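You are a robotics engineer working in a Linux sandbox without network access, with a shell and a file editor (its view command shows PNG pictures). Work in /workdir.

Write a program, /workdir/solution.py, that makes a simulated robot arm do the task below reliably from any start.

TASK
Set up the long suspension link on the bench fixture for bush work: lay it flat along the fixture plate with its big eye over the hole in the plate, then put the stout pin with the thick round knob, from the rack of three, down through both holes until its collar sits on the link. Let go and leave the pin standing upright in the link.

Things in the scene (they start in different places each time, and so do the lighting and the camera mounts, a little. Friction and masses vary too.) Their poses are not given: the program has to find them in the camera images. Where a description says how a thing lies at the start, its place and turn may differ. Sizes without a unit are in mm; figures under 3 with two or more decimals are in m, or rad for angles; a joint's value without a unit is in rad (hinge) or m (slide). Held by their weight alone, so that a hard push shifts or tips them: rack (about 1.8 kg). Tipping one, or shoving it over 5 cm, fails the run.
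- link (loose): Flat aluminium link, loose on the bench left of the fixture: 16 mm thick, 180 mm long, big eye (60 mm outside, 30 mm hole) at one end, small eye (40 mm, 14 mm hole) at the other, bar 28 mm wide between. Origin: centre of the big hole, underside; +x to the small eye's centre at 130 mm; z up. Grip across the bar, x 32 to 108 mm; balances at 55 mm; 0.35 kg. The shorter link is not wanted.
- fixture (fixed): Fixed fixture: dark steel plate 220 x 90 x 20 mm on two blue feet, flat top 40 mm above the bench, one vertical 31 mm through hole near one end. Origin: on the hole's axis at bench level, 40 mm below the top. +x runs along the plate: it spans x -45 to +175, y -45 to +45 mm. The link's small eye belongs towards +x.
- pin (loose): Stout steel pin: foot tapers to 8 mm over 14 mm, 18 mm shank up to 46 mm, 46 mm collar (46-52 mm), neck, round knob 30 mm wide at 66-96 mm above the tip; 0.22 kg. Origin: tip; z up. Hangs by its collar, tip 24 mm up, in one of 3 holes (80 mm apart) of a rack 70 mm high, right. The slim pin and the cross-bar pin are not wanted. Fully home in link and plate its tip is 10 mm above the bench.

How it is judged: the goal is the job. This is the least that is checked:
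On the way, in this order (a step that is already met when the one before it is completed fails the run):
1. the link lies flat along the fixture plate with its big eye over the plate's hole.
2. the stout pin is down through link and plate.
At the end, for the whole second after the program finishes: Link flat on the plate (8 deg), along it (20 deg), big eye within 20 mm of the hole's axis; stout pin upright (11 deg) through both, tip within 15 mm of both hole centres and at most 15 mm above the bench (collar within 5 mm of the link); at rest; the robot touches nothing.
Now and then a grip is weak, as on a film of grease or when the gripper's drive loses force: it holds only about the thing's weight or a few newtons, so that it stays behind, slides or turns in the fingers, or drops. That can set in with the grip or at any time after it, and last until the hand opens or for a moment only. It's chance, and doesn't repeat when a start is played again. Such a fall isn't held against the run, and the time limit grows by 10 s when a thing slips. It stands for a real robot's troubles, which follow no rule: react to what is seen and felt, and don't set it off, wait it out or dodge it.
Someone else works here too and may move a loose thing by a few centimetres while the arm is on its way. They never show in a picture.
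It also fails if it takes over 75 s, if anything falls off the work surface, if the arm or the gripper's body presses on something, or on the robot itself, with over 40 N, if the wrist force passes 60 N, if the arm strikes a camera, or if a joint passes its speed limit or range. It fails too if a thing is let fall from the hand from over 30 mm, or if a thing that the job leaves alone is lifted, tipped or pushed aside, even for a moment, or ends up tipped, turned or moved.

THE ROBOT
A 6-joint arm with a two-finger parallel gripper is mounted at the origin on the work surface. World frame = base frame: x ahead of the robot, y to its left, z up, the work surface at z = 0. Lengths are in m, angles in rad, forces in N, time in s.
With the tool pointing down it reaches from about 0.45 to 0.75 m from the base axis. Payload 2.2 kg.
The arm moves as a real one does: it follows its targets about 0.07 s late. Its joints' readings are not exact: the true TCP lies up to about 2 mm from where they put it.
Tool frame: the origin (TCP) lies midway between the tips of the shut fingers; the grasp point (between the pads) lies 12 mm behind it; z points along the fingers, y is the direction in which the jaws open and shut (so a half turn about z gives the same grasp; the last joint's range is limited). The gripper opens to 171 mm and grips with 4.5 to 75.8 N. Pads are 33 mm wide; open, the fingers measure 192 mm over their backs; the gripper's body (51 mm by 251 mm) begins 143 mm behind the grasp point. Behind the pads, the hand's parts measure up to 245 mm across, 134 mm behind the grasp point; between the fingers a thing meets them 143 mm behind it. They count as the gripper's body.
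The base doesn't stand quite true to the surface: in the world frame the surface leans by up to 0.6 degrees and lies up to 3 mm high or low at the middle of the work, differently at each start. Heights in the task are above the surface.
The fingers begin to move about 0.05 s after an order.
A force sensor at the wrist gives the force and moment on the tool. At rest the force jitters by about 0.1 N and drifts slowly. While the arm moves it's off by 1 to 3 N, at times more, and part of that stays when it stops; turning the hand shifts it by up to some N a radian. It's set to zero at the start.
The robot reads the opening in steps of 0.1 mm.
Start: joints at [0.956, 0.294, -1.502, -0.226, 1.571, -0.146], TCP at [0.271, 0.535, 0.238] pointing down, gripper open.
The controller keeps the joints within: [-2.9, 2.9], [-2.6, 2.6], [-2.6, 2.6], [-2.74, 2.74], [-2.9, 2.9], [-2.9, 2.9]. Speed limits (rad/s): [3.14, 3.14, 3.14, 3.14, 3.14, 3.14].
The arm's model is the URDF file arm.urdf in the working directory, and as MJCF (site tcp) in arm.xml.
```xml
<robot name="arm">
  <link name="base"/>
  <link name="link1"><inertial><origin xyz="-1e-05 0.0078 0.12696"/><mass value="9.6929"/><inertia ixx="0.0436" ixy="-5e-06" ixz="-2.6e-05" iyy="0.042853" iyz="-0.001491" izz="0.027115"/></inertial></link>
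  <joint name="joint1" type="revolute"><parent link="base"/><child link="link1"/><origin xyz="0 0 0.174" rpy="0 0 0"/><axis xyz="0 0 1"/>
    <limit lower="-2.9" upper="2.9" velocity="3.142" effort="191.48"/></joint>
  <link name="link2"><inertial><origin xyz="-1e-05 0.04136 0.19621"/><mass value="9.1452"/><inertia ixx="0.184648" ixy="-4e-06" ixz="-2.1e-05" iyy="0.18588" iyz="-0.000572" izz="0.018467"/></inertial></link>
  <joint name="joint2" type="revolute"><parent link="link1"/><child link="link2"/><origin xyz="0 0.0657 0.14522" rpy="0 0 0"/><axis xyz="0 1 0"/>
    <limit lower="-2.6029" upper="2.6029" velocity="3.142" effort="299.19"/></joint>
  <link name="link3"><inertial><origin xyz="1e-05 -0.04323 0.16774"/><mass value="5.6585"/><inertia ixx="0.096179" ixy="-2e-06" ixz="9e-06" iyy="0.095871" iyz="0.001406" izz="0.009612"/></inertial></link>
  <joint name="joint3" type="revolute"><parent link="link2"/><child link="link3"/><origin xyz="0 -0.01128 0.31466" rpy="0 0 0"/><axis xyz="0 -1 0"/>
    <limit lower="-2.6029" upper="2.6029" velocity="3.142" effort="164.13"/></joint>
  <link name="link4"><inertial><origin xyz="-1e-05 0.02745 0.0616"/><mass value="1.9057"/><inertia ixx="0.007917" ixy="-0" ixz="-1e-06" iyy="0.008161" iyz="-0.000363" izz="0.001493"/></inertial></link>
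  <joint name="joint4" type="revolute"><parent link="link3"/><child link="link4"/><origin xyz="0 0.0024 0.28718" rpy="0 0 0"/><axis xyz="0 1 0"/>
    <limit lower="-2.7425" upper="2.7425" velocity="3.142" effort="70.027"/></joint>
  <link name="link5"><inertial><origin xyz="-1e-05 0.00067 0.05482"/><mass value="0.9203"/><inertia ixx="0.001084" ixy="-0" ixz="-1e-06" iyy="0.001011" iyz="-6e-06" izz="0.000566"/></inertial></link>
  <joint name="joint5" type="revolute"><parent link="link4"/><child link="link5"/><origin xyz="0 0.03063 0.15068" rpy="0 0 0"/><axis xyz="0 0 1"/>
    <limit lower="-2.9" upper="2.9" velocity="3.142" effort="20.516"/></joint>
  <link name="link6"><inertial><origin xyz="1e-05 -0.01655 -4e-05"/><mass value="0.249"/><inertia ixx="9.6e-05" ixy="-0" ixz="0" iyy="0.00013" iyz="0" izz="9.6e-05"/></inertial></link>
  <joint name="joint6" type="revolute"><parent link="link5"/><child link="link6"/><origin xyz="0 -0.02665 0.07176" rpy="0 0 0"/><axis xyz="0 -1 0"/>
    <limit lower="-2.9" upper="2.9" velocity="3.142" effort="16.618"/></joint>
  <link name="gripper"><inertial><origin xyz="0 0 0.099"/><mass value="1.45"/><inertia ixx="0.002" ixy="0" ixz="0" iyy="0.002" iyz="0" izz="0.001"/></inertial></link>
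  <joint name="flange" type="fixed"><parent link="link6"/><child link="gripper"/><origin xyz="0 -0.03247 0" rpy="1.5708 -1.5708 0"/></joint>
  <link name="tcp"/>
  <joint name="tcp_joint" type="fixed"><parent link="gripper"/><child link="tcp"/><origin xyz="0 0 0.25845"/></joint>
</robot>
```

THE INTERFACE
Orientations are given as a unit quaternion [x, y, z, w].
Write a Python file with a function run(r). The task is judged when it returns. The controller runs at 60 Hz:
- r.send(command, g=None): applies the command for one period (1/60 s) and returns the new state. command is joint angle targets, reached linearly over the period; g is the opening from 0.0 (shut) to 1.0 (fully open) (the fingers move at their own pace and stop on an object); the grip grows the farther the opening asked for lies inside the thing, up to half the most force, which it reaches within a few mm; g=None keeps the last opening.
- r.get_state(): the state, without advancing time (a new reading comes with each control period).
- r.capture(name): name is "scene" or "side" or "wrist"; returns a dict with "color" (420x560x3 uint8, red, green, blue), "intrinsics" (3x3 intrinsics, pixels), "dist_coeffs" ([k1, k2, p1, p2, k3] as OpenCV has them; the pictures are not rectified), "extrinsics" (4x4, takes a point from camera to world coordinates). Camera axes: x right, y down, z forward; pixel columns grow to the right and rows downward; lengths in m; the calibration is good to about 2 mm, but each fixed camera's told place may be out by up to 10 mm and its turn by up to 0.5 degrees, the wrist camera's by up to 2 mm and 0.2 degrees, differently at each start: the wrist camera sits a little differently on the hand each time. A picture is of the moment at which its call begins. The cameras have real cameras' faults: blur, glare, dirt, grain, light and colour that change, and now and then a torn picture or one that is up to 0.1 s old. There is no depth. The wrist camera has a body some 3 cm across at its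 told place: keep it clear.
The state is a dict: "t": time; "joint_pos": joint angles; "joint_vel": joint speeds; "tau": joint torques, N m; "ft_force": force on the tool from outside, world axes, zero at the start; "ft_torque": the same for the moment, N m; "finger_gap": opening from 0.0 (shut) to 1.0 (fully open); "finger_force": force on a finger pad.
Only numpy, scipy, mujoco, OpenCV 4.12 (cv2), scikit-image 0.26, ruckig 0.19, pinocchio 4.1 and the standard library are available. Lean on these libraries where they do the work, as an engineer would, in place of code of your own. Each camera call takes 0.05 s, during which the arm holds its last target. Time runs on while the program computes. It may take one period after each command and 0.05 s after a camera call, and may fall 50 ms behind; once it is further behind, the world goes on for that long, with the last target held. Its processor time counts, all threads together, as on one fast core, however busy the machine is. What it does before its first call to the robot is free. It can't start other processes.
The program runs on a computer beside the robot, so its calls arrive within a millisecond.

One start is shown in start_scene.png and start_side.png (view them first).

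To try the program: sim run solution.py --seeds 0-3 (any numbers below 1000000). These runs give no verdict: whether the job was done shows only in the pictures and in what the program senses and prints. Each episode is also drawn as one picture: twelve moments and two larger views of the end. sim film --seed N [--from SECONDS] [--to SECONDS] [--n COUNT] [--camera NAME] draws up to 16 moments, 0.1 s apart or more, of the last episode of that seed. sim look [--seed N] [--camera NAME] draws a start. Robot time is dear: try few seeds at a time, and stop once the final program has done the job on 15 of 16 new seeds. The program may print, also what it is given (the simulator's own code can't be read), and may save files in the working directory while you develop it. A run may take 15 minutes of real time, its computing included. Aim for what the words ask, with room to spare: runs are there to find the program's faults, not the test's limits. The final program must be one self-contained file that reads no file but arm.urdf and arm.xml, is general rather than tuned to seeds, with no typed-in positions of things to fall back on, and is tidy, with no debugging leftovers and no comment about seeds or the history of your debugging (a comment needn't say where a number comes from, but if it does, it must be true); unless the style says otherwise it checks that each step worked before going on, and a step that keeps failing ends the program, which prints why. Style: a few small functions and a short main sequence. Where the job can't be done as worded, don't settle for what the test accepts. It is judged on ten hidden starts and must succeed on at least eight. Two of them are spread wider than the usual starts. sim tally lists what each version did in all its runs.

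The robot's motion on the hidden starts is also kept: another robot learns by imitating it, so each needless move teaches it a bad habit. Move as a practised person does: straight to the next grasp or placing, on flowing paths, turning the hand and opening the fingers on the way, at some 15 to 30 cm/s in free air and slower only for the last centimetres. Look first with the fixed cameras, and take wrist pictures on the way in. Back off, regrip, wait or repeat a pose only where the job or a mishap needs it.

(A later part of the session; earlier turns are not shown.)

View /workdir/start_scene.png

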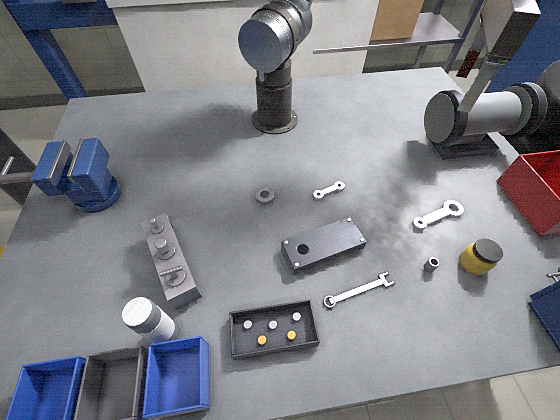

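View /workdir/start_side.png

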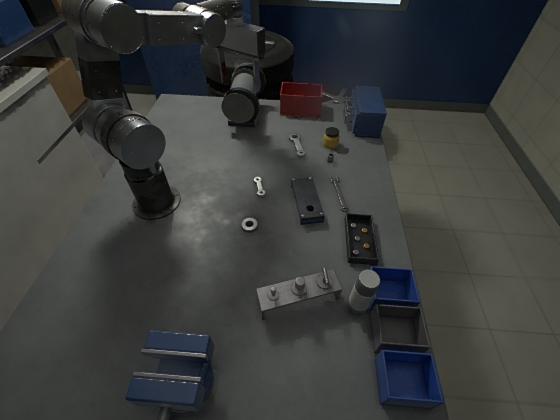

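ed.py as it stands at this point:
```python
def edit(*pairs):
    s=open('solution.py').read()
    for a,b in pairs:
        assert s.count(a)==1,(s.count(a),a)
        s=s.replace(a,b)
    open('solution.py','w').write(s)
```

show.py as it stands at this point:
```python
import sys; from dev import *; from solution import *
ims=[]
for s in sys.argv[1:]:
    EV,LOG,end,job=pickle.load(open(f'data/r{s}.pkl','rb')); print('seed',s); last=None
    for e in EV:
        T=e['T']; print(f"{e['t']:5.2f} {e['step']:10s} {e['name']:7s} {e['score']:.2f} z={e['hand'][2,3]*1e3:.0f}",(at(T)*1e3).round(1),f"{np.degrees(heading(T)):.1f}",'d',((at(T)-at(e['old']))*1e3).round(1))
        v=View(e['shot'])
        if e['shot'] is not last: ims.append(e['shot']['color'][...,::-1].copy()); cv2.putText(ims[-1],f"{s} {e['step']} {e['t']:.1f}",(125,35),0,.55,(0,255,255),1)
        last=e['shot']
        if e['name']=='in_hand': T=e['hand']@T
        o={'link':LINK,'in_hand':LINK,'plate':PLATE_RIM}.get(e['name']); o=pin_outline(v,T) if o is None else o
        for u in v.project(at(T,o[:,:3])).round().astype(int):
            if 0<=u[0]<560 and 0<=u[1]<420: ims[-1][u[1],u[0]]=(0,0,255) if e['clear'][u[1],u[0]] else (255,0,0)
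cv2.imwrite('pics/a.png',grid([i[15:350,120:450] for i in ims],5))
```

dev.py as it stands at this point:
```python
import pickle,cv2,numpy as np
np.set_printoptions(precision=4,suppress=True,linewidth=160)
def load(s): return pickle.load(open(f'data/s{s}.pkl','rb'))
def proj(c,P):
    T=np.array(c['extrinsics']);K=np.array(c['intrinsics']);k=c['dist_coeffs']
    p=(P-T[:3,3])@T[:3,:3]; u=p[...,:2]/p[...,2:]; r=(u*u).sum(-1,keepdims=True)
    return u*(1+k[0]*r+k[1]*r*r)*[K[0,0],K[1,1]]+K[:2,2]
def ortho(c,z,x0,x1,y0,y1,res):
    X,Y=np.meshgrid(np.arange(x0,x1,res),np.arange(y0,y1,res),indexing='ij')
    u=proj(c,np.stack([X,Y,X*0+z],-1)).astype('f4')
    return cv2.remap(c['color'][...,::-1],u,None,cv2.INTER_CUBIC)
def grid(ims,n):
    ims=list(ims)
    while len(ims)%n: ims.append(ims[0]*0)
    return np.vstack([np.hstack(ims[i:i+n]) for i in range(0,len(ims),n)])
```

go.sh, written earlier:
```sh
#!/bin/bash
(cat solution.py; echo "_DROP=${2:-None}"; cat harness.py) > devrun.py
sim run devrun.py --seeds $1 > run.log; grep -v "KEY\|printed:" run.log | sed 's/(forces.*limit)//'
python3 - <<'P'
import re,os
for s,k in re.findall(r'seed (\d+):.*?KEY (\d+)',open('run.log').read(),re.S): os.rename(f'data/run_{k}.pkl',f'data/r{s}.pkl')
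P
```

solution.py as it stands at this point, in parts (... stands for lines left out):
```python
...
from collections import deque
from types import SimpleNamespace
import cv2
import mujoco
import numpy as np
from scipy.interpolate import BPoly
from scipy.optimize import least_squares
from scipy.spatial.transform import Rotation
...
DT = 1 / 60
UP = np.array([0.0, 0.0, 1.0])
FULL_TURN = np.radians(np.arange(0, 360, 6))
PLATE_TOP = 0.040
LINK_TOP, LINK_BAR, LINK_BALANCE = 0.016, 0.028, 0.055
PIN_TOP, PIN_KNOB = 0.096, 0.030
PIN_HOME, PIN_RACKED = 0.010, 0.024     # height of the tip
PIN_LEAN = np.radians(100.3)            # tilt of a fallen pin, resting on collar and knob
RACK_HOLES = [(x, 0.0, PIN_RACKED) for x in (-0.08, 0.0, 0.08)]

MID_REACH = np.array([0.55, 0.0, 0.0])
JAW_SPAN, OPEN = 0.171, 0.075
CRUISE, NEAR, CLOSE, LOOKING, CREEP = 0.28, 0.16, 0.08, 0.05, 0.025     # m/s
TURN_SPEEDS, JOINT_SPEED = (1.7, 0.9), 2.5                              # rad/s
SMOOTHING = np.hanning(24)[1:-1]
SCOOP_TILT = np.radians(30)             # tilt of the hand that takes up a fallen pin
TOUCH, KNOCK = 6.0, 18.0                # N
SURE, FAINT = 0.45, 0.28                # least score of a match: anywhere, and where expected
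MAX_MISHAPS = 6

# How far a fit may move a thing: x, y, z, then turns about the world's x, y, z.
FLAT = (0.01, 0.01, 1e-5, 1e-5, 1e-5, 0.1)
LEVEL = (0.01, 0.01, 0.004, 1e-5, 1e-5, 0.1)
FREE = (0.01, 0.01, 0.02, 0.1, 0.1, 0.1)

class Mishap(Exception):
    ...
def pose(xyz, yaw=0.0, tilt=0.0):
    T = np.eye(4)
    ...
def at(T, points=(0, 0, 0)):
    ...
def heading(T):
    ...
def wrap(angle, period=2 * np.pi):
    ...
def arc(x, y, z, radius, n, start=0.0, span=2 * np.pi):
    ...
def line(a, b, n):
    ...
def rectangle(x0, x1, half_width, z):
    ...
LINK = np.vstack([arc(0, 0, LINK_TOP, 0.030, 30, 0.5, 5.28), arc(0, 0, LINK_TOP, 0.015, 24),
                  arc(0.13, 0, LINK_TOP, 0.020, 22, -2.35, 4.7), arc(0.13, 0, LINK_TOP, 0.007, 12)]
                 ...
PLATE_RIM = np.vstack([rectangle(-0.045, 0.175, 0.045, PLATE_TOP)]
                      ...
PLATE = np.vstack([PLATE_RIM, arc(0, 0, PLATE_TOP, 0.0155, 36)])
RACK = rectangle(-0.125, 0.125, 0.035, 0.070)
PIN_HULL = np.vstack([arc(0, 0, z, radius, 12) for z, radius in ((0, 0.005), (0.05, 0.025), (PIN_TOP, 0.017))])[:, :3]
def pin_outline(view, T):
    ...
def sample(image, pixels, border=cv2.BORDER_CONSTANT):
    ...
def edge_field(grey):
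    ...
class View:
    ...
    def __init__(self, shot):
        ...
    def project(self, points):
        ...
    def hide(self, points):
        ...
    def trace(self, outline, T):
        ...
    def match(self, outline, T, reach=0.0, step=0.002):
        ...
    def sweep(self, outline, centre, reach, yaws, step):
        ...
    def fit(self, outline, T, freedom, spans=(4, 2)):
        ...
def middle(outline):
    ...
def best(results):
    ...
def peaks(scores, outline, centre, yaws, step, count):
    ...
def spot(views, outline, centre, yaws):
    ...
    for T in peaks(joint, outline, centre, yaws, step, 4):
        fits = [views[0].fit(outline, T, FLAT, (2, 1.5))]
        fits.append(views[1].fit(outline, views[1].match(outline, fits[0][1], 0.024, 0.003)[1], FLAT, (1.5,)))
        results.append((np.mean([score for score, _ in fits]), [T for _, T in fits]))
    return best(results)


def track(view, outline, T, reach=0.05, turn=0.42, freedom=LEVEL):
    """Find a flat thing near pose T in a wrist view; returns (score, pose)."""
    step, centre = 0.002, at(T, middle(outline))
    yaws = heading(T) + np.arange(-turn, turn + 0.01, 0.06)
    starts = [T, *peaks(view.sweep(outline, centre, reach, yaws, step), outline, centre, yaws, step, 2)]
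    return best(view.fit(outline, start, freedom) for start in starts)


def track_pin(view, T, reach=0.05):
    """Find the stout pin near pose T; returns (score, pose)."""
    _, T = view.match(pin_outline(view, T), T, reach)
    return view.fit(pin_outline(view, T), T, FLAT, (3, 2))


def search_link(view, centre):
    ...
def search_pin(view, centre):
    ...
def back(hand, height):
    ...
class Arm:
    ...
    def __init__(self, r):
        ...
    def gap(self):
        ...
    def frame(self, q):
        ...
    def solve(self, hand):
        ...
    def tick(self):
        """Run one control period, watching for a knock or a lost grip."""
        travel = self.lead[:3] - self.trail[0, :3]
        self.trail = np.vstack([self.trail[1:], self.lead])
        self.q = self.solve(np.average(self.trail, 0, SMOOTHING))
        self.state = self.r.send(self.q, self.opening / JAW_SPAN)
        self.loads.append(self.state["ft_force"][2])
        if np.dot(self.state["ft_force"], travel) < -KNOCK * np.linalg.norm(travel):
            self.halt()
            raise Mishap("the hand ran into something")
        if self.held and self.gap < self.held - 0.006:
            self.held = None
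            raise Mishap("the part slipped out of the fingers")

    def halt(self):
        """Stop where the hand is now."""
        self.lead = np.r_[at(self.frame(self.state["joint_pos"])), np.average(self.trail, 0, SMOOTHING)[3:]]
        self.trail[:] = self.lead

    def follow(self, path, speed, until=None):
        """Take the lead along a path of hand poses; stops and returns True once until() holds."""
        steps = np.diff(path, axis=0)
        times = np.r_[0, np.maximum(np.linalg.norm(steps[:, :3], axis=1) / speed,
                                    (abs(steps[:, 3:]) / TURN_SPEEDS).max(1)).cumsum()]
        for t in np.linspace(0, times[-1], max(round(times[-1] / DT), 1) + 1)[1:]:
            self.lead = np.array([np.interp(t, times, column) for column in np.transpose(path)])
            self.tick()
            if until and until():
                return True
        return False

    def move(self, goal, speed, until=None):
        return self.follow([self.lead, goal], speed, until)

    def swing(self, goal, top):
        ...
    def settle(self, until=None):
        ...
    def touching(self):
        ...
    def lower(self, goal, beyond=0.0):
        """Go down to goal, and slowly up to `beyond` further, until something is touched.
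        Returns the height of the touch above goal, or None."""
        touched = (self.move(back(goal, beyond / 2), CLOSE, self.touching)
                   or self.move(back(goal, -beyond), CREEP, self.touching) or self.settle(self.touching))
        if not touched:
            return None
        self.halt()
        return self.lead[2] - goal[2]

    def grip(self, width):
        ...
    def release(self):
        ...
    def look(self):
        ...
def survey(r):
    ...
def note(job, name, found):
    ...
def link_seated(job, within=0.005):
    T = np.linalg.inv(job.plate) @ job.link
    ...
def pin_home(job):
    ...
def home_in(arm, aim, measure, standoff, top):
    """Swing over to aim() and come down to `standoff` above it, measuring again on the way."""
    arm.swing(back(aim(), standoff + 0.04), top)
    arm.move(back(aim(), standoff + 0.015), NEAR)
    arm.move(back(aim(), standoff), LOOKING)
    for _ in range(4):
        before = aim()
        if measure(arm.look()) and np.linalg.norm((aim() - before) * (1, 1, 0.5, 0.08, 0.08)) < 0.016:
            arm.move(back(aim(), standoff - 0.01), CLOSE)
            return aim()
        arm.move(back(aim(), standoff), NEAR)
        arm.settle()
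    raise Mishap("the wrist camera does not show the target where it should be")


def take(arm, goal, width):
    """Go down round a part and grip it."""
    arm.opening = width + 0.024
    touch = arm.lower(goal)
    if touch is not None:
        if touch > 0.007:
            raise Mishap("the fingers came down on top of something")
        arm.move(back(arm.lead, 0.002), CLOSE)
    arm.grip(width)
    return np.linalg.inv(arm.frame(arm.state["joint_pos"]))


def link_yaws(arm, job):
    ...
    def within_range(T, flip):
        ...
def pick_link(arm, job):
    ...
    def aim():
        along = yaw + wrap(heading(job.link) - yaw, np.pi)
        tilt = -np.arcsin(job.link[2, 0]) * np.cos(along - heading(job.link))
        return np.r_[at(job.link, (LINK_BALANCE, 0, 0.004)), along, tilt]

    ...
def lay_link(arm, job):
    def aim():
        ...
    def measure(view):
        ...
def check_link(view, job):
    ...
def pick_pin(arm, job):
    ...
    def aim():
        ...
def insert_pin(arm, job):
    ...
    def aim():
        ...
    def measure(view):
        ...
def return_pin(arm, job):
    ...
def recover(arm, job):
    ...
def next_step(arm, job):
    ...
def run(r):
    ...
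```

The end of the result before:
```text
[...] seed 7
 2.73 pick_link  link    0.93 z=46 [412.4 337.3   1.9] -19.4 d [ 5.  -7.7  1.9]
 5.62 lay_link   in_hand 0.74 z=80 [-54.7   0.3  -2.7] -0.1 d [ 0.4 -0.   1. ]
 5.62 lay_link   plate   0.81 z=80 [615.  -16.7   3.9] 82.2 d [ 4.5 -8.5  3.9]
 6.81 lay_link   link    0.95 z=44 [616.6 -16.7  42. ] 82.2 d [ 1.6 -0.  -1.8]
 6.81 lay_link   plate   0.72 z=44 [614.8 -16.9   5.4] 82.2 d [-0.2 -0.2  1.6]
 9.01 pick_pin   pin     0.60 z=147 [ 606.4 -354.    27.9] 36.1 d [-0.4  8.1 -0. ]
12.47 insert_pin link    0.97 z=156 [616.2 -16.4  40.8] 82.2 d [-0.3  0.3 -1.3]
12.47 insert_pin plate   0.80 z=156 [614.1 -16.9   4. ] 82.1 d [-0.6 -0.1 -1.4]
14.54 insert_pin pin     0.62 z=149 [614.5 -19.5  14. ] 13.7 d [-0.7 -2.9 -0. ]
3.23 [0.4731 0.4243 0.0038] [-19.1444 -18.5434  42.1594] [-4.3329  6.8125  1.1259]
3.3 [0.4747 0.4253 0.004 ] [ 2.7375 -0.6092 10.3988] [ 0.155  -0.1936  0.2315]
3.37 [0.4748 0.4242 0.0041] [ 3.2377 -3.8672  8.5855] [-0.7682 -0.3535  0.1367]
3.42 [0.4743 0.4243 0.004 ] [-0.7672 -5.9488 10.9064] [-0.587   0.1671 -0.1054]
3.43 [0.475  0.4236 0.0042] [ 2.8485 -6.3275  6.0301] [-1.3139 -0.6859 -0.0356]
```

```bash
cd /workdir; python3 - <<'E'
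from ed import edit
edit(('0.05, 0.025     #','0.05, 0.018     #'),
('(LINK_BALANCE, 0, 0.004)','(LINK_BALANCE, 0, LINK_TOP / 2)'),
('''        """Stop where the hand is now."""
        self.lead = np.r_[at(self.frame(self.state["joint_pos"])), np.average(self.trail, 0, SMOOTHING)[3:]]
''','''        """Stop at a contact, yielding a little to its force."""
        force = np.array(self.state["ft_force"])
        place = at(self.frame(self.state["joint_pos"])) + YIELD * force.clip(-KNOCK, KNOCK)
        self.lead = np.r_[place, np.average(self.trail, 0, SMOOTHING)[3:]]
'''),
('TOUCH, KNOCK = 6.0, 18.0                # N\n','TOUCH, KNOCK = 6.0, 18.0                # N\nYIELD = 1e-4                            # m/N\n'),
('back(goal, beyond / 2), CLOSE','back(goal, 0.004), CLOSE'),
('''    for _ in range(4):
        before = aim()
        if measure(arm.look()) and np.linalg.norm((aim() - before) * (1, 1, 0.5, 0.08, 0.08)) < 0.016:
''','''    for _ in range(4):
        if measure(arm.look()):
'''),
('''    touch = arm.lower(goal)
    if touch is not None:
        if touch > 0.007:
            raise Mishap("the fingers came down on top of something")
        arm.move(back(arm.lead, 0.002), CLOSE)
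''','''    touch = arm.lower(goal)
    if touch is not None:
        if touch > 0.006:
            raise Mishap("the fingers came down on top of something")
        arm.move(back(arm.lead, 0.002), CLOSE)
        arm.settle()
'''),
('''        """Run one control period, watching for a knock or a lost grip."""
        travel = self.lead[:3] - self.trail[0, :3]
''','''        """Run one control period, watching for a lost grip."""
'''),
('''        if np.dot(self.state["ft_force"], travel) < -KNOCK * np.linalg.norm(travel):
            self.halt()
            raise Mishap("the hand ran into something")
''',''),
('''            if until and until():
                return True
''','''            if until and until():
                return True
            travel = self.lead[:3] - self.trail[0, :3]
            if np.dot(self.state["ft_force"], travel) < -KNOCK * np.linalg.norm(travel):
                self.halt()
                raise Mishap("the hand ran into something")
'''),
("T, reach=0.05, turn","T, reach=0.06, turn"),("T, reach=0.05):","T, reach=0.056):"),
)
s=open('go.sh').read().replace(r"r'seed (\d+):.*?KEY (\d+)'",r"r'seed (\d+):(?:(?!\nseed ).)*?KEY (\d+)'").replace('KEY\\|printed:','KEY\\|printed:\\|drawn');open('go.sh','w').write(s)
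E
./go.sh 3; ./go.sh 5; ./go.sh 8-13; python3 show.py 3 5 8 9 10 11 12 13 | grep -v in_hand
```

```text
seed 3: ran (16.61 s, 0.82 s of it while the program computed)
  peaks : {'wrist_N': 6.36, 'joint_speed': 0.65}; upsets: ['link was moved 25 mm at 1.7 s']
    Done: the link lies on the fixture with the stout pin through it.
1 run
seed 5: ran (16.39 s, 0.79 s of it while the program computed)
  peaks : {'wrist_N': 6.53, 'joint_speed': 0.3}
    Done: the link lies on the fixture with the stout pin through it.
1 run
seed 8: ran (17.38 s, 0.93 s of it while the program computed)
  peaks : {'wrist_N': 7.44, 'joint_speed': 0.49}; upsets: ['link was moved 16 mm at 2.3 s']
    Done: the link lies on the fixture with the stout pin through it.
seed 9: ran (17.53 s, 0.92 s of it while the program computed)
  peaks : {'wrist_N': 6.33, 'joint_speed': 0.61}; upsets: ['link was moved 22 mm at 2.0 s']
    Done: the link lies on the fixture with the stout pin through it.
seed 10: ran (16.3 s, 0.85 s of it while the program computed)
  peaks : {'wrist_N': 7.35, 'joint_speed': 0.58}
    Done: the link lies on the fixture with the stout pin through it.
seed 11: ran (16.87 s, 0.88 s of it while the program computed)
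  peaks : {'wrist_N': 7.17, 'joint_speed': 0.64}
    Done: the link lies on the fixture with the stout pin through it.
seed 12: ran (16.82 s, 0.92 s of it while the program computed)
  peaks : {'wrist_N': 7.29, 'joint_speed': 0.38}
    Done: the link lies on the fixture with the stout pin through it.
seed 13: ran (20.26 s, 1.19 s of it while the program computed)
  peaks : {'wrist_N': 7.27, 'joint_speed': 0.69}; upsets: ['link was moved 32 mm at 1.6 s']
    lay_link: the part slipped out of the fingers.
    Done: the link lies on the fixture with the stout pin through it.
6 run
seed 3
 3.08 pick_link  link    0.89 z=49 [474.  318.3  -5.6] -48.3 d [-18.5  29.4  -5.6]
 6.74 lay_link   plate   0.81 z=84 [614.6 -46.9  -0.4] 92.3 d [-4.4  0.4 -0.4]
 7.99 lay_link   link    0.95 z=44 [614.9 -47.2  38.7] 92.1 d [ 0.3 -0.3 -0.9]
 7.99 lay_link   plate   0.76 z=44 [614.6 -47.    1.4] 92.2 d [ 0.  -0.2  1.9]
 9.82 pick_pin   pin     0.71 z=146 [ 446.1 -233.5   23.6] 10.7 d [-4.8  0.8 -0. ]
13.18 insert_pin link    0.97 z=146 [613.9 -46.4  37. ] 92.0 d [-1.   0.8 -1.7]
13.18 insert_pin plate   0.90 z=146 [614.3 -47.    0.1] 92.3 d [-0.3  0.1 -1.3]
15.16 insert_pin pin     0.74 z=146 [613.8 -47.2  10.1] -2.5 d [-0.3 -0.5  0. ]
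seed 5
 2.54 pick_link  link    0.89 z=47 [432.5 388.2  -0.9] 41.8 d [ 5.6 -5.2 -0.9]
 5.99 lay_link   plate   0.78 z=93 [665.   -7.3  -0.2] 83.8 d [ 1.6  0.1 -0.2]
 7.22 lay_link   link    0.95 z=47 [665.6  -7.3  38. ] 83.7 d [ 0.6  0.1 -1.7]
 7.22 lay_link   plate   0.71 z=47 [665.   -7.4   1.2] 83.7 d [-0.1 -0.1  1.5]
 9.26 pick_pin   pin     0.77 z=146 [ 520.2 -270.5   23.8] 162.8 d [-1.6  1.5 -0. ]
12.74 insert_pin link    0.95 z=147 [665.9  -7.9  37. ] 83.9 d [ 0.3 -0.7 -1.1]
12.74 insert_pin plate   0.86 z=147 [665.9  -8.6   0.8] 83.8 d [ 1.  -1.2 -0.4]
14.94 insert_pin pin     0.58 z=147 [668.1  -9.3  10.8] -14.5 d [ 2.1 -1.1  0. ]
seed 8
 3.10 pick_link  link    0.96 z=45 [531.4 389.6  -1.4] -5.2 d [ 1.5 27.7 -1.4]
 6.90 lay_link   plate   0.89 z=87 [ 603.7 -131.    -0.1] 98.1 d [-4.1  6.7 -0.1]
 8.10 lay_link   link    0.96 z=48 [ 605.4 -131.1   39.5] 98.2 d [ 1.7 -0.1 -0.5]
 8.10 lay_link   plate   0.80 z=48 [ 603.9 -131.2    0.9] 98.1 d [ 0.2 -0.2  0.9]
10.13 pick_pin   pin     0.70 z=144 [ 487.7 -412.7   23.9] 157.1 d [ 1.4  0.7 -0. ]
13.63 insert_pin link    0.97 z=149 [ 604.2 -130.4   38.3] 98.0 d [-1.3  0.7 -1.1]
13.63 insert_pin plate   0.87 z=149 [ 603.4 -131.     0.6] 98.2 d [-0.5  0.2 -0.3]
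15.93 insert_pin pin     0.64 z=144 [ 603.2 -133.1   10.6] -1.2 d [-0.6 -2.4 -0. ]
seed 9
 2.75 pick_link  link    0.91 z=44 [396.1 433.7  -2.5] -32.4 d [-10.9 -13.4  -2.5]
 6.40 lay_link   plate   0.84 z=84 [621.6 -73.5  -0.2] 97.9 d [ 8.6 -4.1 -0.2]
 7.67 lay_link   link    0.95 z=47 [623.  -73.8  37.9] 98.0 d [ 1.5 -0.2 -1.9]
 7.67 lay_link   plate   0.80 z=47 [621.6 -73.7   0.2] 97.9 d [ 0.1 -0.2  0.4]
 9.95 pick_pin   pin     0.76 z=144 [ 451.3 -420.9   23.8] 159.7 d [-5.2 -1.9 -0. ]
13.75 insert_pin link    0.96 z=148 [621.9 -73.9  37.2] 97.8 d [-1.2 -0.2 -0.8]
13.75 insert_pin plate   0.84 z=148 [622.  -74.6   0.6] 98.0 d [ 0.3 -0.9  0.4]
16.08 insert_pin pin     0.69 z=139 [623.2 -75.4  10.6] -6.3 d [ 1.2 -1.1 -0. ]
seed 10
 2.77 pick_link  link    0.89 z=44 [550.4 322.3  -1.2] 142.7 d [  3.4 -17.   -1.2]
 6.45 lay_link   plate   0.80 z=84 [ 603.3 -166.     0.2] 79.8 d [ -1.4 -12.8   0.2]
 7.73 lay_link   link    0.96 z=45 [ 604.4 -166.8   38.5] 79.7 d [ 1.1 -0.8 -1.7]
 7.73 lay_link   plate   0.76 z=45 [ 603.7 -166.3    1.5] 79.9 d [ 0.3 -0.3  1.3]
 9.40 pick_pin   pin     0.73 z=147 [ 437.7 -267.4   24.2] 148.5 d [ 0.1  1.6 -0. ]
12.55 insert_pin link    0.96 z=147 [ 603.9 -164.4   37.1] 79.9 d [-0.5  2.4 -1.4]
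12.55 insert_pin plate   0.88 z=147 [ 603.5 -164.4    0.6] 79.9 d [-0.2  1.8 -0.8]
14.85 insert_pin pin     0.75 z=144 [ 605.2 -164.1   10.6] -15.4 d [1.5 0.3 0. ]
seed 11
 2.43 pick_link  link    0.92 z=44 [429.3 392.2  -5.7] 117.1 d [ 4.8  6.1 -5.7]
 6.30 lay_link   plate   0.85 z=86 [ 513.6 -126.5   -3.3] 76.6 d [ 1.4  0.7 -3.3]
 7.48 lay_link   link    0.95 z=45 [ 515.5 -127.1   35.9] 76.6 d [ 1.9 -0.5 -0.8]
 7.48 lay_link   plate   0.79 z=45 [ 513.5 -126.6   -2.2] 76.4 d [-0.1 -0.1  1.1]
 9.55 pick_pin   pin     0.64 z=138 [ 535.9 -431.7   20.7] 1.0 d [-4.4 -0.3 -0. ]
13.07 insert_pin link    0.96 z=149 [ 513.6 -126.9   34.3] 76.3 d [-1.9  0.2 -1.6]
13.07 insert_pin plate   0.79 z=149 [ 512.4 -127.1   -2.5] 76.4 d [-1.2 -0.5 -0.4]
15.42 insert_pin pin     0.66 z=139 [ 515.4 -129.2    7.5] -1.6 d [ 2.4 -2.2  0. ]
seed 12
 2.92 pick_link  link    0.94 z=45 [582.3 372.1  -5.3] 164.8 d [ 0.5 14.7 -5.3]
 6.33 lay_link   plate   0.78 z=86 [566.9 -48.4   3.1] 80.7 d [ 0.2 -1.7  3.1]
 7.72 lay_link   link    0.95 z=45 [568.9 -48.1  37.6] 84.2 d [ 2.1  0.2 -5.4]
 7.72 lay_link   plate   0.73 z=45 [567.1 -48.5   4.1] 80.7 d [ 0.2 -0.1  1. ]
 9.69 pick_pin   pin     0.62 z=146 [ 560.9 -322.5   27.1] 163.0 d [-2.4  0.4 -0. ]
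13.09 insert_pin link    0.95 z=154 [568.6 -47.7  40.8] 83.9 d [-0.4  0.5  3.2]
13.09 insert_pin plate   0.95 z=154 [567.4 -48.3   3.7] 80.7 d [ 0.3  0.2 -0.4]
15.38 insert_pin pin     0.65 z=146 [569.  -47.7  13.7] 2.4 d [1.1 0.3 0. ]
seed 13
 2.95 pick_link  link    0.93 z=47 [461.2 415.1   0.9] -53.7 d [-16.2 -29.2   0.9]
 6.03 recover    link    0.96 z=181 [456.1 411.5  -1.7] -53.8 d [-5.1 -3.6 -2.6]
 6.96 pick_link  link    0.94 z=45 [456.3 412.    0.7] -53.6 d [0.1 0.6 2.4]
10.24 lay_link   plate   0.85 z=84 [626.3 -59.9   0.1] 83.2 d [ 5.9 -1.6  0.1]
11.43 lay_link   link    0.95 z=48 [627.6 -60.   39.4] 83.1 d [ 1.3 -0.1 -0.7]
11.43 lay_link   plate   0.80 z=48 [626.2 -60.1   1.6] 83.1 d [-0.1 -0.3  1.4]
13.26 pick_pin   pin     0.71 z=144 [ 588.8 -292.1   24.1] 22.9 d [-2.7 -0.3 -0. ]
16.54 insert_pin link    0.96 z=150 [627.  -59.9  38.8] 82.9 d [-0.5  0.2 -0.6]
16.54 insert_pin plate   0.89 z=150 [626.3 -61.    2.4] 83.0 d [ 0.2 -0.8  0.8]
18.81 insert_pin pin     0.71 z=145 [628.4 -61.   12.4] 7.2 d [ 1.7 -0.6 -0. ]
```

```bash
cd /workdir; python3 show.py 12 | head -5; ./go.sh 14-15 '("lay_link",1.1)'; ./go.sh 16-18 '("insert_pin",0.7)'; python3 show.py 14 15 16 17 18| grep -v in_hand
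```

View /workdir/pics/a.png

```text
seed 12
 2.92 pick_link  link    0.94 z=45 [582.3 372.1  -5.3] 164.8 d [ 0.5 14.7 -5.3]
 6.33 lay_link   in_hand 0.89 z=86 [55.5 -0.2 -7.1] 176.7 d [0.7 0.  1.4]
 6.33 lay_link   plate   0.78 z=86 [566.9 -48.4   3.1] 80.7 d [ 0.2 -1.7  3.1]
 7.72 lay_link   link    0.95 z=45 [568.9 -48.1  37.6] 84.2 d [ 2.1  0.2 -5.4]
seed 14: ran (24.13 s, 1.43 s of it while the program computed)
  peaks : {'wrist_N': 6.9, 'joint_speed': 0.43}
    lay_link: the part slipped out of the fingers.
    lay_link: the part slipped out of the fingers.
    Done: the link lies on the fixture with the stout pin through it.
seed 15: ran (20.62 s, 1.2 s of it while the program computed)
  peaks : {'wrist_N': 6.29, 'joint_speed': 0.38}
    lay_link: the part slipped out of the fingers.
    Done: the link lies on the fixture with the stout pin through it.
2 run
seed 16: ran (16.2 s, 2.22 s of it while the program computed)
  peaks : {'wrist_N': 7.79, 'joint_speed': 0.3}; upsets: ['link was moved 20 mm at 1.9 s']
    insert_pin: the part slipped out of the fingers.
    Done: the link lies on the fixture with the stout pin through it.
seed 17: ran (16.32 s, 2.27 s of it while the program computed)
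  peaks : {'wrist_N': 6.28, 'joint_speed': 0.33}
    insert_pin: the part slipped out of the fingers.
    Done: the link lies on the fixture with the stout pin through it.
seed 18: ran (44.8 s, 10.32 s of it while the program computed)
  peaks : {'wrist_N': 5.95, 'joint_speed': 0.6}; upsets: ['link was moved 35 mm at 2.0 s']
    insert_pin: the part slipped out of the fingers.
    pick_pin: the fingers closed on 18 mm, not 30 mm.
    pick_pin: the fingers closed on 18 mm, not 30 mm.
    pick_pin: the fingers closed on 18 mm, not 30 mm.
    pick_pin: the fingers closed on 18 mm, not 30 mm.
    pick_pin: the fingers closed on 18 mm, not 30 mm.
    pick_pin: the fingers closed on 18 mm, not 30 mm.
    Stopped: too many mishaps.
3 run
seed 14
 3.11 pick_link  link    0.88 z=48 [525.3 249.   -5.6] -160.8 d [-1.3  6.  -5.6]
 7.19 recover    link    0.87 z=183 [561.7 -58.5  34.8] 117.4 d [  36.4 -307.6   40.4]
 7.99 pick_link  link    0.95 z=82 [561.4 -58.8  36.9] 117.5 d [-0.4 -0.3  2.1]
10.57 recover    link    0.87 z=181 [556.3 -58.9  36.5] 117.4 d [-5.  -0.1 -0.4]
11.38 pick_link  link    0.95 z=84 [556.  -58.7  36.8] 117.4 d [-0.3  0.2  0.3]
13.45 lay_link   plate   0.77 z=83 [ 564.4 -101.8    1.2] 100.2 d [0.1 0.3 1.2]
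14.83 lay_link   link    0.94 z=46 [ 565.6 -101.2   36.9] 100.2 d [ 1.2  0.6 -4.3]
14.83 lay_link   plate   0.68 z=46 [ 564.4 -101.7    2.5] 100.2 d [0.  0.1 1.3]
16.88 pick_pin   pin     0.58 z=143 [ 552.6 -403.6   25.2] 142.9 d [-2.6  1.1 -0. ]
20.42 insert_pin link    0.96 z=153 [ 565.3 -103.3   38.1] 99.9 d [-0.3 -2.2  1.2]
20.42 insert_pin plate   0.90 z=153 [ 565.  -103.7    1.5] 100.3 d [ 0.5 -2.  -1. ]
22.68 insert_pin pin     0.68 z=144 [ 566.8 -104.9   11.5] 1.1 d [ 1.6 -1.4 -0. ]
seed 15
 2.82 pick_link  link    0.94 z=46 [474.1 339.7  -0.1] 60.8 d [-3.1 11.7 -0.1]
 6.78 recover    link    0.93 z=184 [432.4 167.3  -5.7] 51.4 d [ -41.7 -172.4   -5.6]
 8.17 pick_link  link    0.93 z=41 [433.5 165.9  -2.4] 52.0 d [ 1.1 -1.4  3.2]
10.83 lay_link   plate   0.85 z=84 [490.2 -58.3   1. ] 76.9 d [-3.7  1.1  1. ]
12.10 lay_link   link    0.94 z=46 [491.3 -58.2  38.1] 76.9 d [ 1.1  0.  -2.9]
12.10 lay_link   plate   0.80 z=46 [490.  -57.8   0.8] 76.8 d [-0.2  0.5 -0.1]
13.88 pick_pin   pin     0.48 z=146 [ 502.8 -277.4   25. ] 33.9 d [-3.  -0.1 -0. ]
17.12 insert_pin link    0.95 z=150 [491.3 -57.9  33.6] 76.9 d [-0.   0.4 -4.5]
17.12 insert_pin plate   0.88 z=150 [489.5 -58.    0.1] 76.7 d [-0.4 -0.2 -0.8]
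19.17 insert_pin pin     0.59 z=146 [490.4 -59.7  10.1] -5.8 d [ 0.  -1.8 -0. ]
seed 16
 3.02 pick_link  link    0.91 z=45 [581.4 283.6   1. ] 56.3 d [13.8 -3.3  1. ]
 6.17 lay_link   plate   0.86 z=92 [546.  -48.2   2.3] 85.6 d [-6.  -0.4  2.3]
 7.29 lay_link   link    0.95 z=51 [547.6 -48.4  42.3] 85.6 d [ 1.7 -0.2 -0.1]
 7.29 lay_link   plate   0.80 z=51 [546.  -48.2   3.8] 85.5 d [ 0.1 -0.   1.4]
 9.51 pick_pin   pin     0.56 z=146 [ 417.5 -384.8   26.3] 159.9 d [-5.1 -2.4 -0. ]
14.75 recover    pin     0.69 z=181 [546.1 -49.7 -26. ] 11.0 d [128.6 335.1 -52.3]
seed 17
 3.10 pick_link  link    0.89 z=47 [594.7 231.3   1.6] 108.0 d [ 2.6 -4.1  1.6]
 6.45 lay_link   plate   0.81 z=87 [ 509.1 -174.3    3.7] 86.1 d [ 0.1 -1.1  3.7]
 7.72 lay_link   link    0.96 z=47 [ 509.8 -174.8   41.4] 86.0 d [ 0.6 -0.5 -2.3]
 7.72 lay_link   plate   0.75 z=47 [ 509.1 -174.3    4. ] 86.1 d [-0.   0.   0.4]
 9.72 pick_pin   pin     0.79 z=144 [ 528.5 -463.9   27.7] 175.6 d [-2.  -0.5 -0. ]
14.87 recover    pin     0.81 z=181 [ 511.6 -180.6  -10.9] -3.8 d [-16.9 283.4 -38.6]
seed 18
 2.91 pick_link  link    0.88 z=53 [508.1 320.6   2.3] 1.0 d [26.5  6.   2.3]
 5.94 lay_link   plate   0.78 z=83 [683.8  45.1   6.2] 78.0 d [ -1.6 -11.    6.2]
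 7.17 lay_link   link    0.96 z=52 [684.9  44.7  44. ] 78.0 d [ 1.1 -0.4 -2.2]
 7.17 lay_link   plate   0.75 z=52 [683.7  45.    7.5] 77.9 d [-0.1 -0.1  1.2]
 9.61 pick_pin   pin     0.66 z=153 [ 487.2 -328.8   30.2] -5.3 d [-3.3  1.6 -0. ]
14.70 recover    pin     0.52 z=185 [ 446.9 -105.4   54.3] 2.2 d [-40.3 223.4  24.1]
15.72 pick_pin   pin     0.69 z=178 [409.6 -90.7  54.3] 1.6 d [-37.3  14.6  -0. ]
20.10 recover    pin     0.77 z=182 [378.1 -98.8 -41.5] -6.2 d [-31.5  -8.1 -95.8]
21.05 pick_pin   pin     0.68 z=78 [378.2 -95.7 -41.5] -9.1 d [ 0.1  3.1 -0. ]
25.21 recover    pin     0.72 z=180 [ 376.7 -100.4  -45.8] -4.0 d [-1.5 -4.6 -4.3]
26.21 pick_pin   pin     0.71 z=78 [377.4 -96.9 -45.8] -4.6 d [ 0.7  3.5 -0. ]
30.46 recover    pin     0.68 z=180 [380.3 -99.7 -22.2] 4.5 d [ 2.9 -2.8 23.6]
31.39 pick_pin   pin     0.48 z=106 [379.7 -94.6 -22.2] 4.1 d [-0.6  5.1 -0. ]
35.62 recover    pin     0.68 z=180 [378.9 -98.5 -24. ] 1.9 d [-0.7 -3.9 -1.8]
36.56 pick_pin   pin     0.56 z=96 [380.3 -93.6 -24. ] 10.9 d [ 1.3  4.9 -0. ]
40.88 recover    pin     0.68 z=180 [378.6 -98.3 -29.6] 1.5 d [-1.7 -4.7 -5.6]
41.82 pick_pin   pin     0.60 z=91 [380.2 -94.7 -29.6] 2.1 d [ 1.6  3.6 -0. ]
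```

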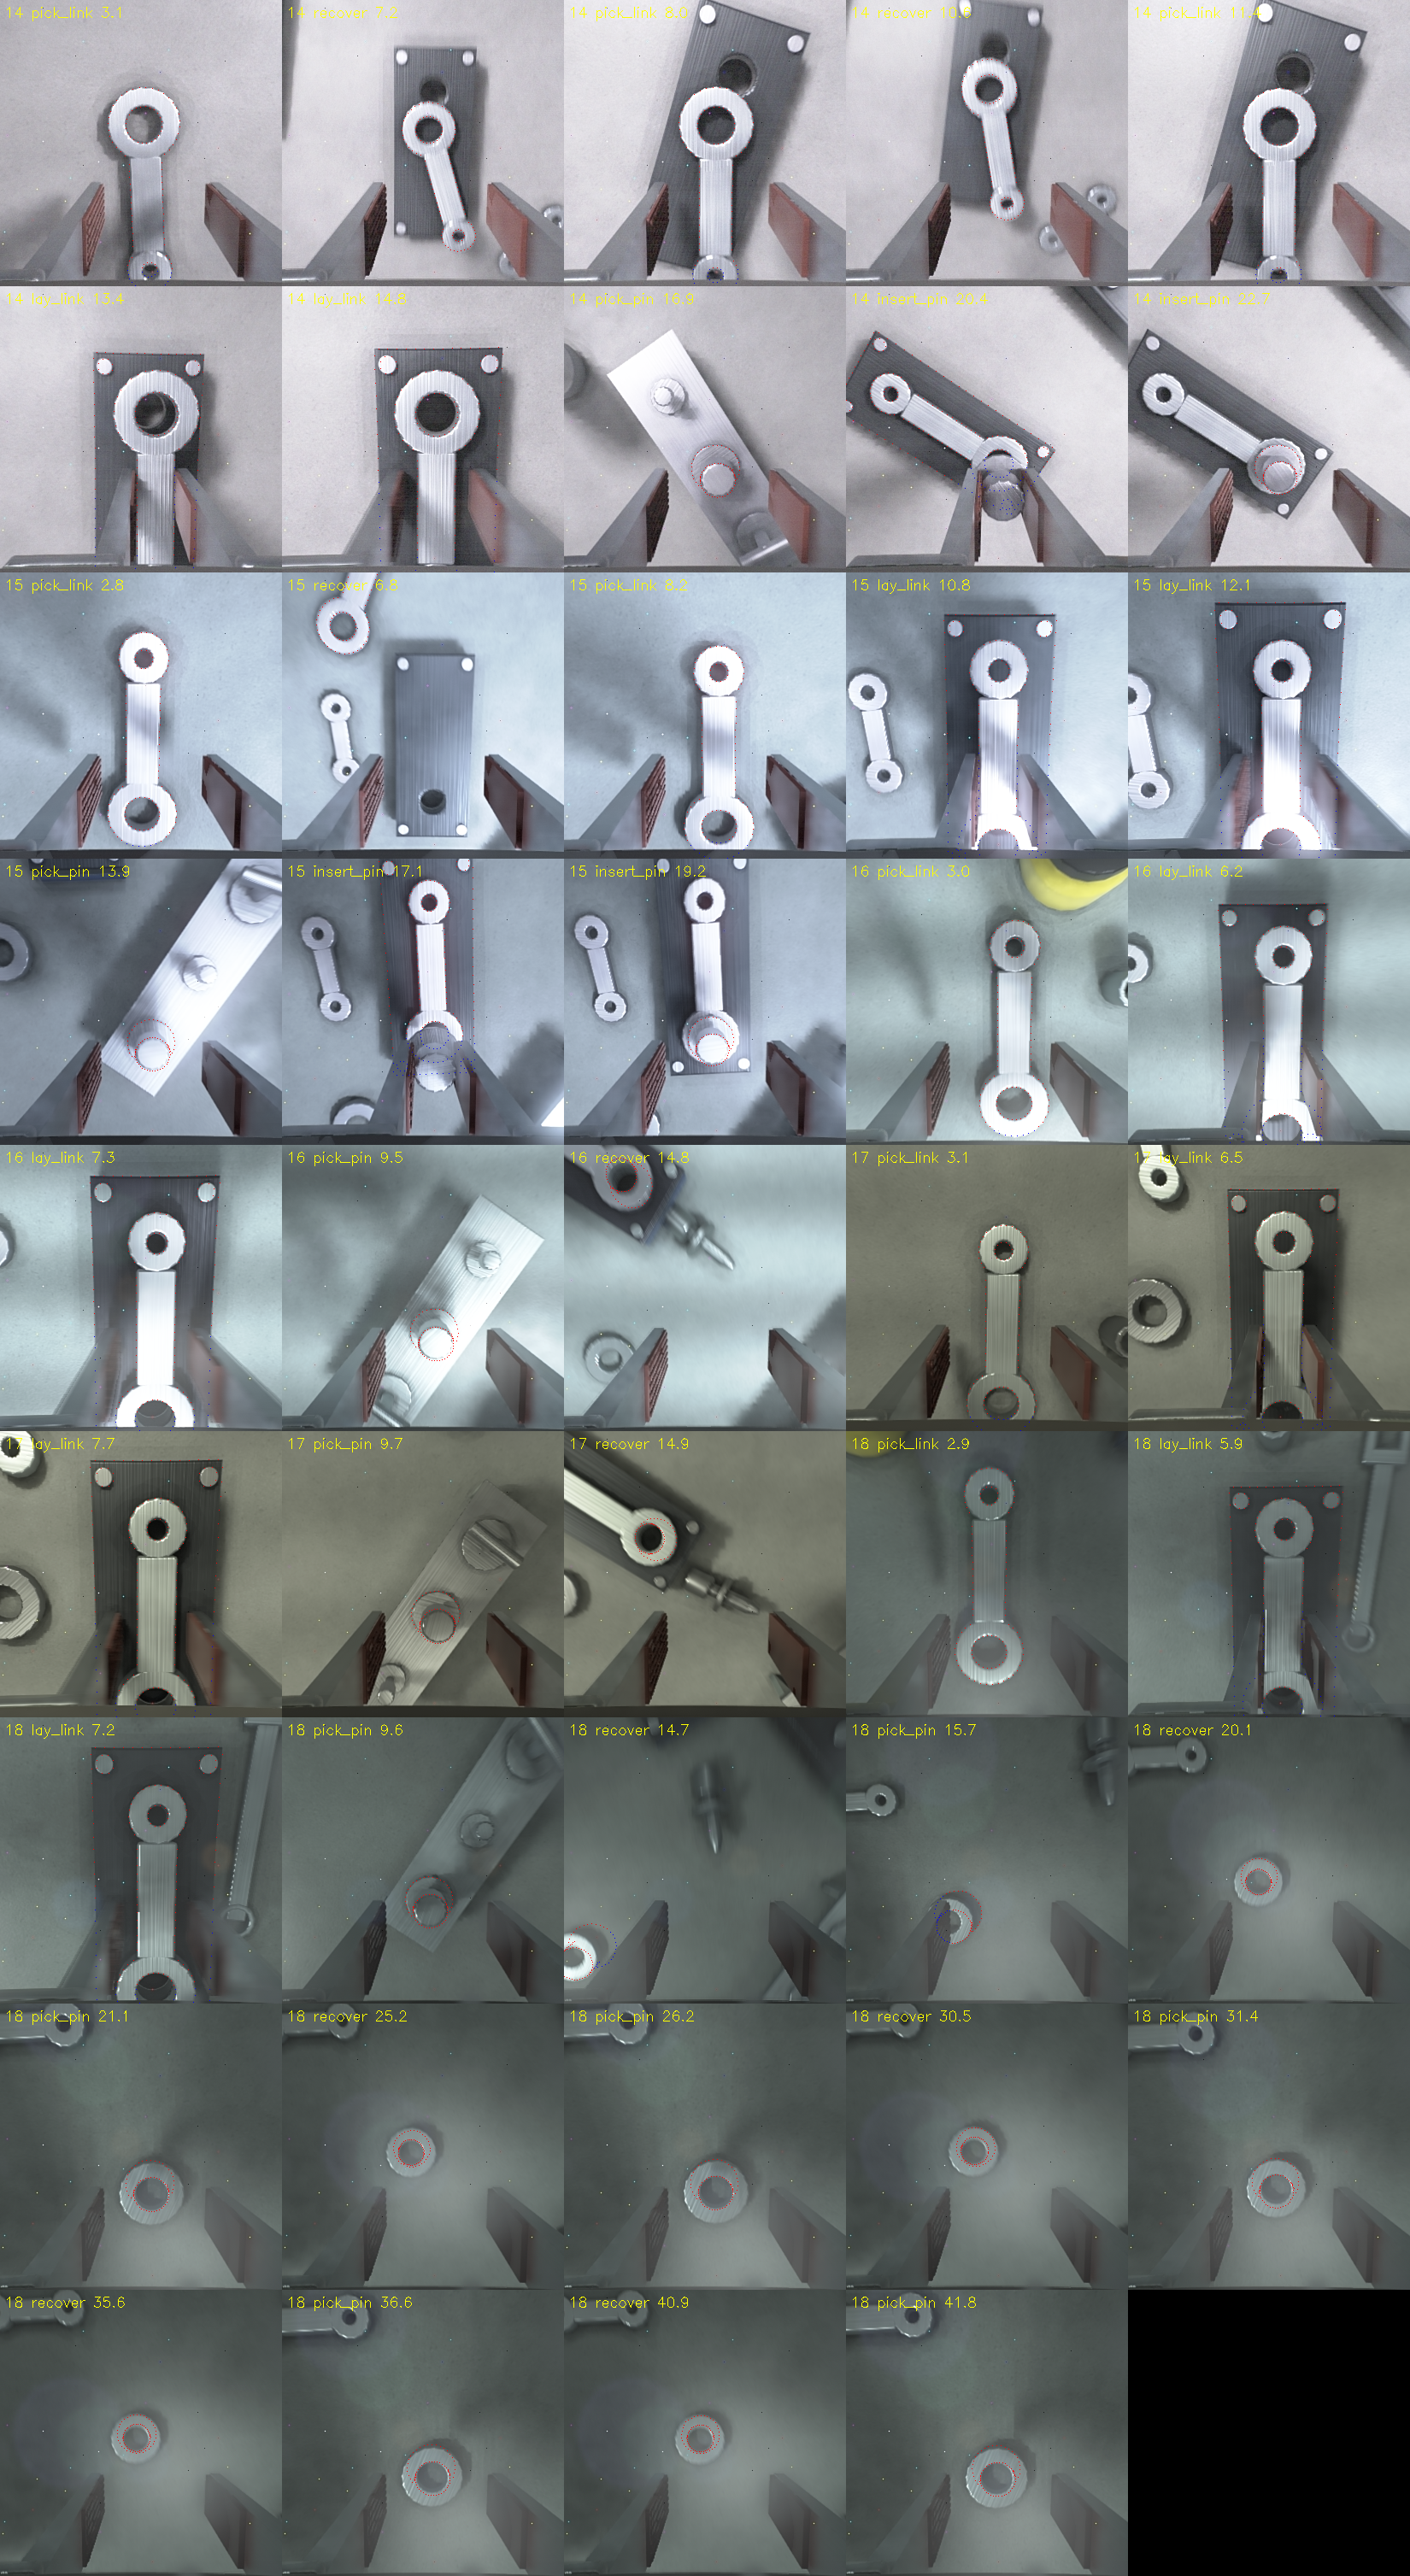

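```bash
cd /workdir; cat > t2.py <<'E'
from dev import *; from solution import *
EYE=arc(0,0,LINK_TOP,.015,24)
for s in range(2,19):
    try: EV,LOG,end,job=pickle.load(open(f'data/r{s}.pkl','rb'))
    except: continue
    for e in EV:
        if (e['name']=='pin' and e['step']!='pick_pin' and s!=18):
            v=View(e['shot']); v.clear=e['clear'].astype('f4')
            print(s,e['step'],'pin %.2f'%track_pin(v,job.plate@pose(PIN_HOME*UP),.008)[0],'eye %.2f'%v.match(EYE,track(v,LINK,job.link,.01,.06)[1])[0])
        if e['name']=='pin' and e['step']=='pick_pin' and s!=18:
            v=View(e['shot']); v.clear=e['clear'].astype('f4')
            o=[track_pin(v,pose((x,y,0))@e['T'],.02)[0] for x in (-.072,-.036,0,.036,.072) for y in (-.072,-.036,0,.036,.072) if x or y]
            print('      rack pin %.2f other %.2f'%(e['score'],max(o)))
E
python3 t2.py
```

```text
      rack pin 0.74 other 0.36
2 insert_pin pin 0.70 eye 0.12
      rack pin 0.71 other 0.56
3 insert_pin pin 0.75 eye 0.16
      rack pin 0.70 other 0.43
4 insert_pin pin 0.62 eye 0.15
      rack pin 0.77 other 0.43
5 insert_pin pin 0.59 eye 0.07
      rack pin 0.67 other 0.40
6 insert_pin pin 0.45 eye 0.09
      rack pin 0.60 other 0.45
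7 insert_pin pin 0.62 eye 0.14
      rack pin 0.70 other 0.44
8 insert_pin pin 0.66 eye -0.02
      rack pin 0.76 other 0.34
9 insert_pin pin 0.70 eye 0.04
      rack pin 0.73 other 0.49
10 insert_pin pin 0.74 eye 0.10
      rack pin 0.64 other 0.41
11 insert_pin pin 0.68 eye 0.09
      rack pin 0.62 other 0.36
12 insert_pin pin 0.63 eye 0.16
      rack pin 0.71 other 0.37
13 insert_pin pin 0.69 eye 0.16
      rack pin 0.58 other 0.34
14 insert_pin pin 0.68 eye 0.23
      rack pin 0.48 other 0.34
15 insert_pin pin 0.60 eye 0.09
      rack pin 0.56 other 0.33
16 recover pin 0.50 eye 0.84
      rack pin 0.79 other 0.31
17 recover pin 0.79 eye 0.96
```

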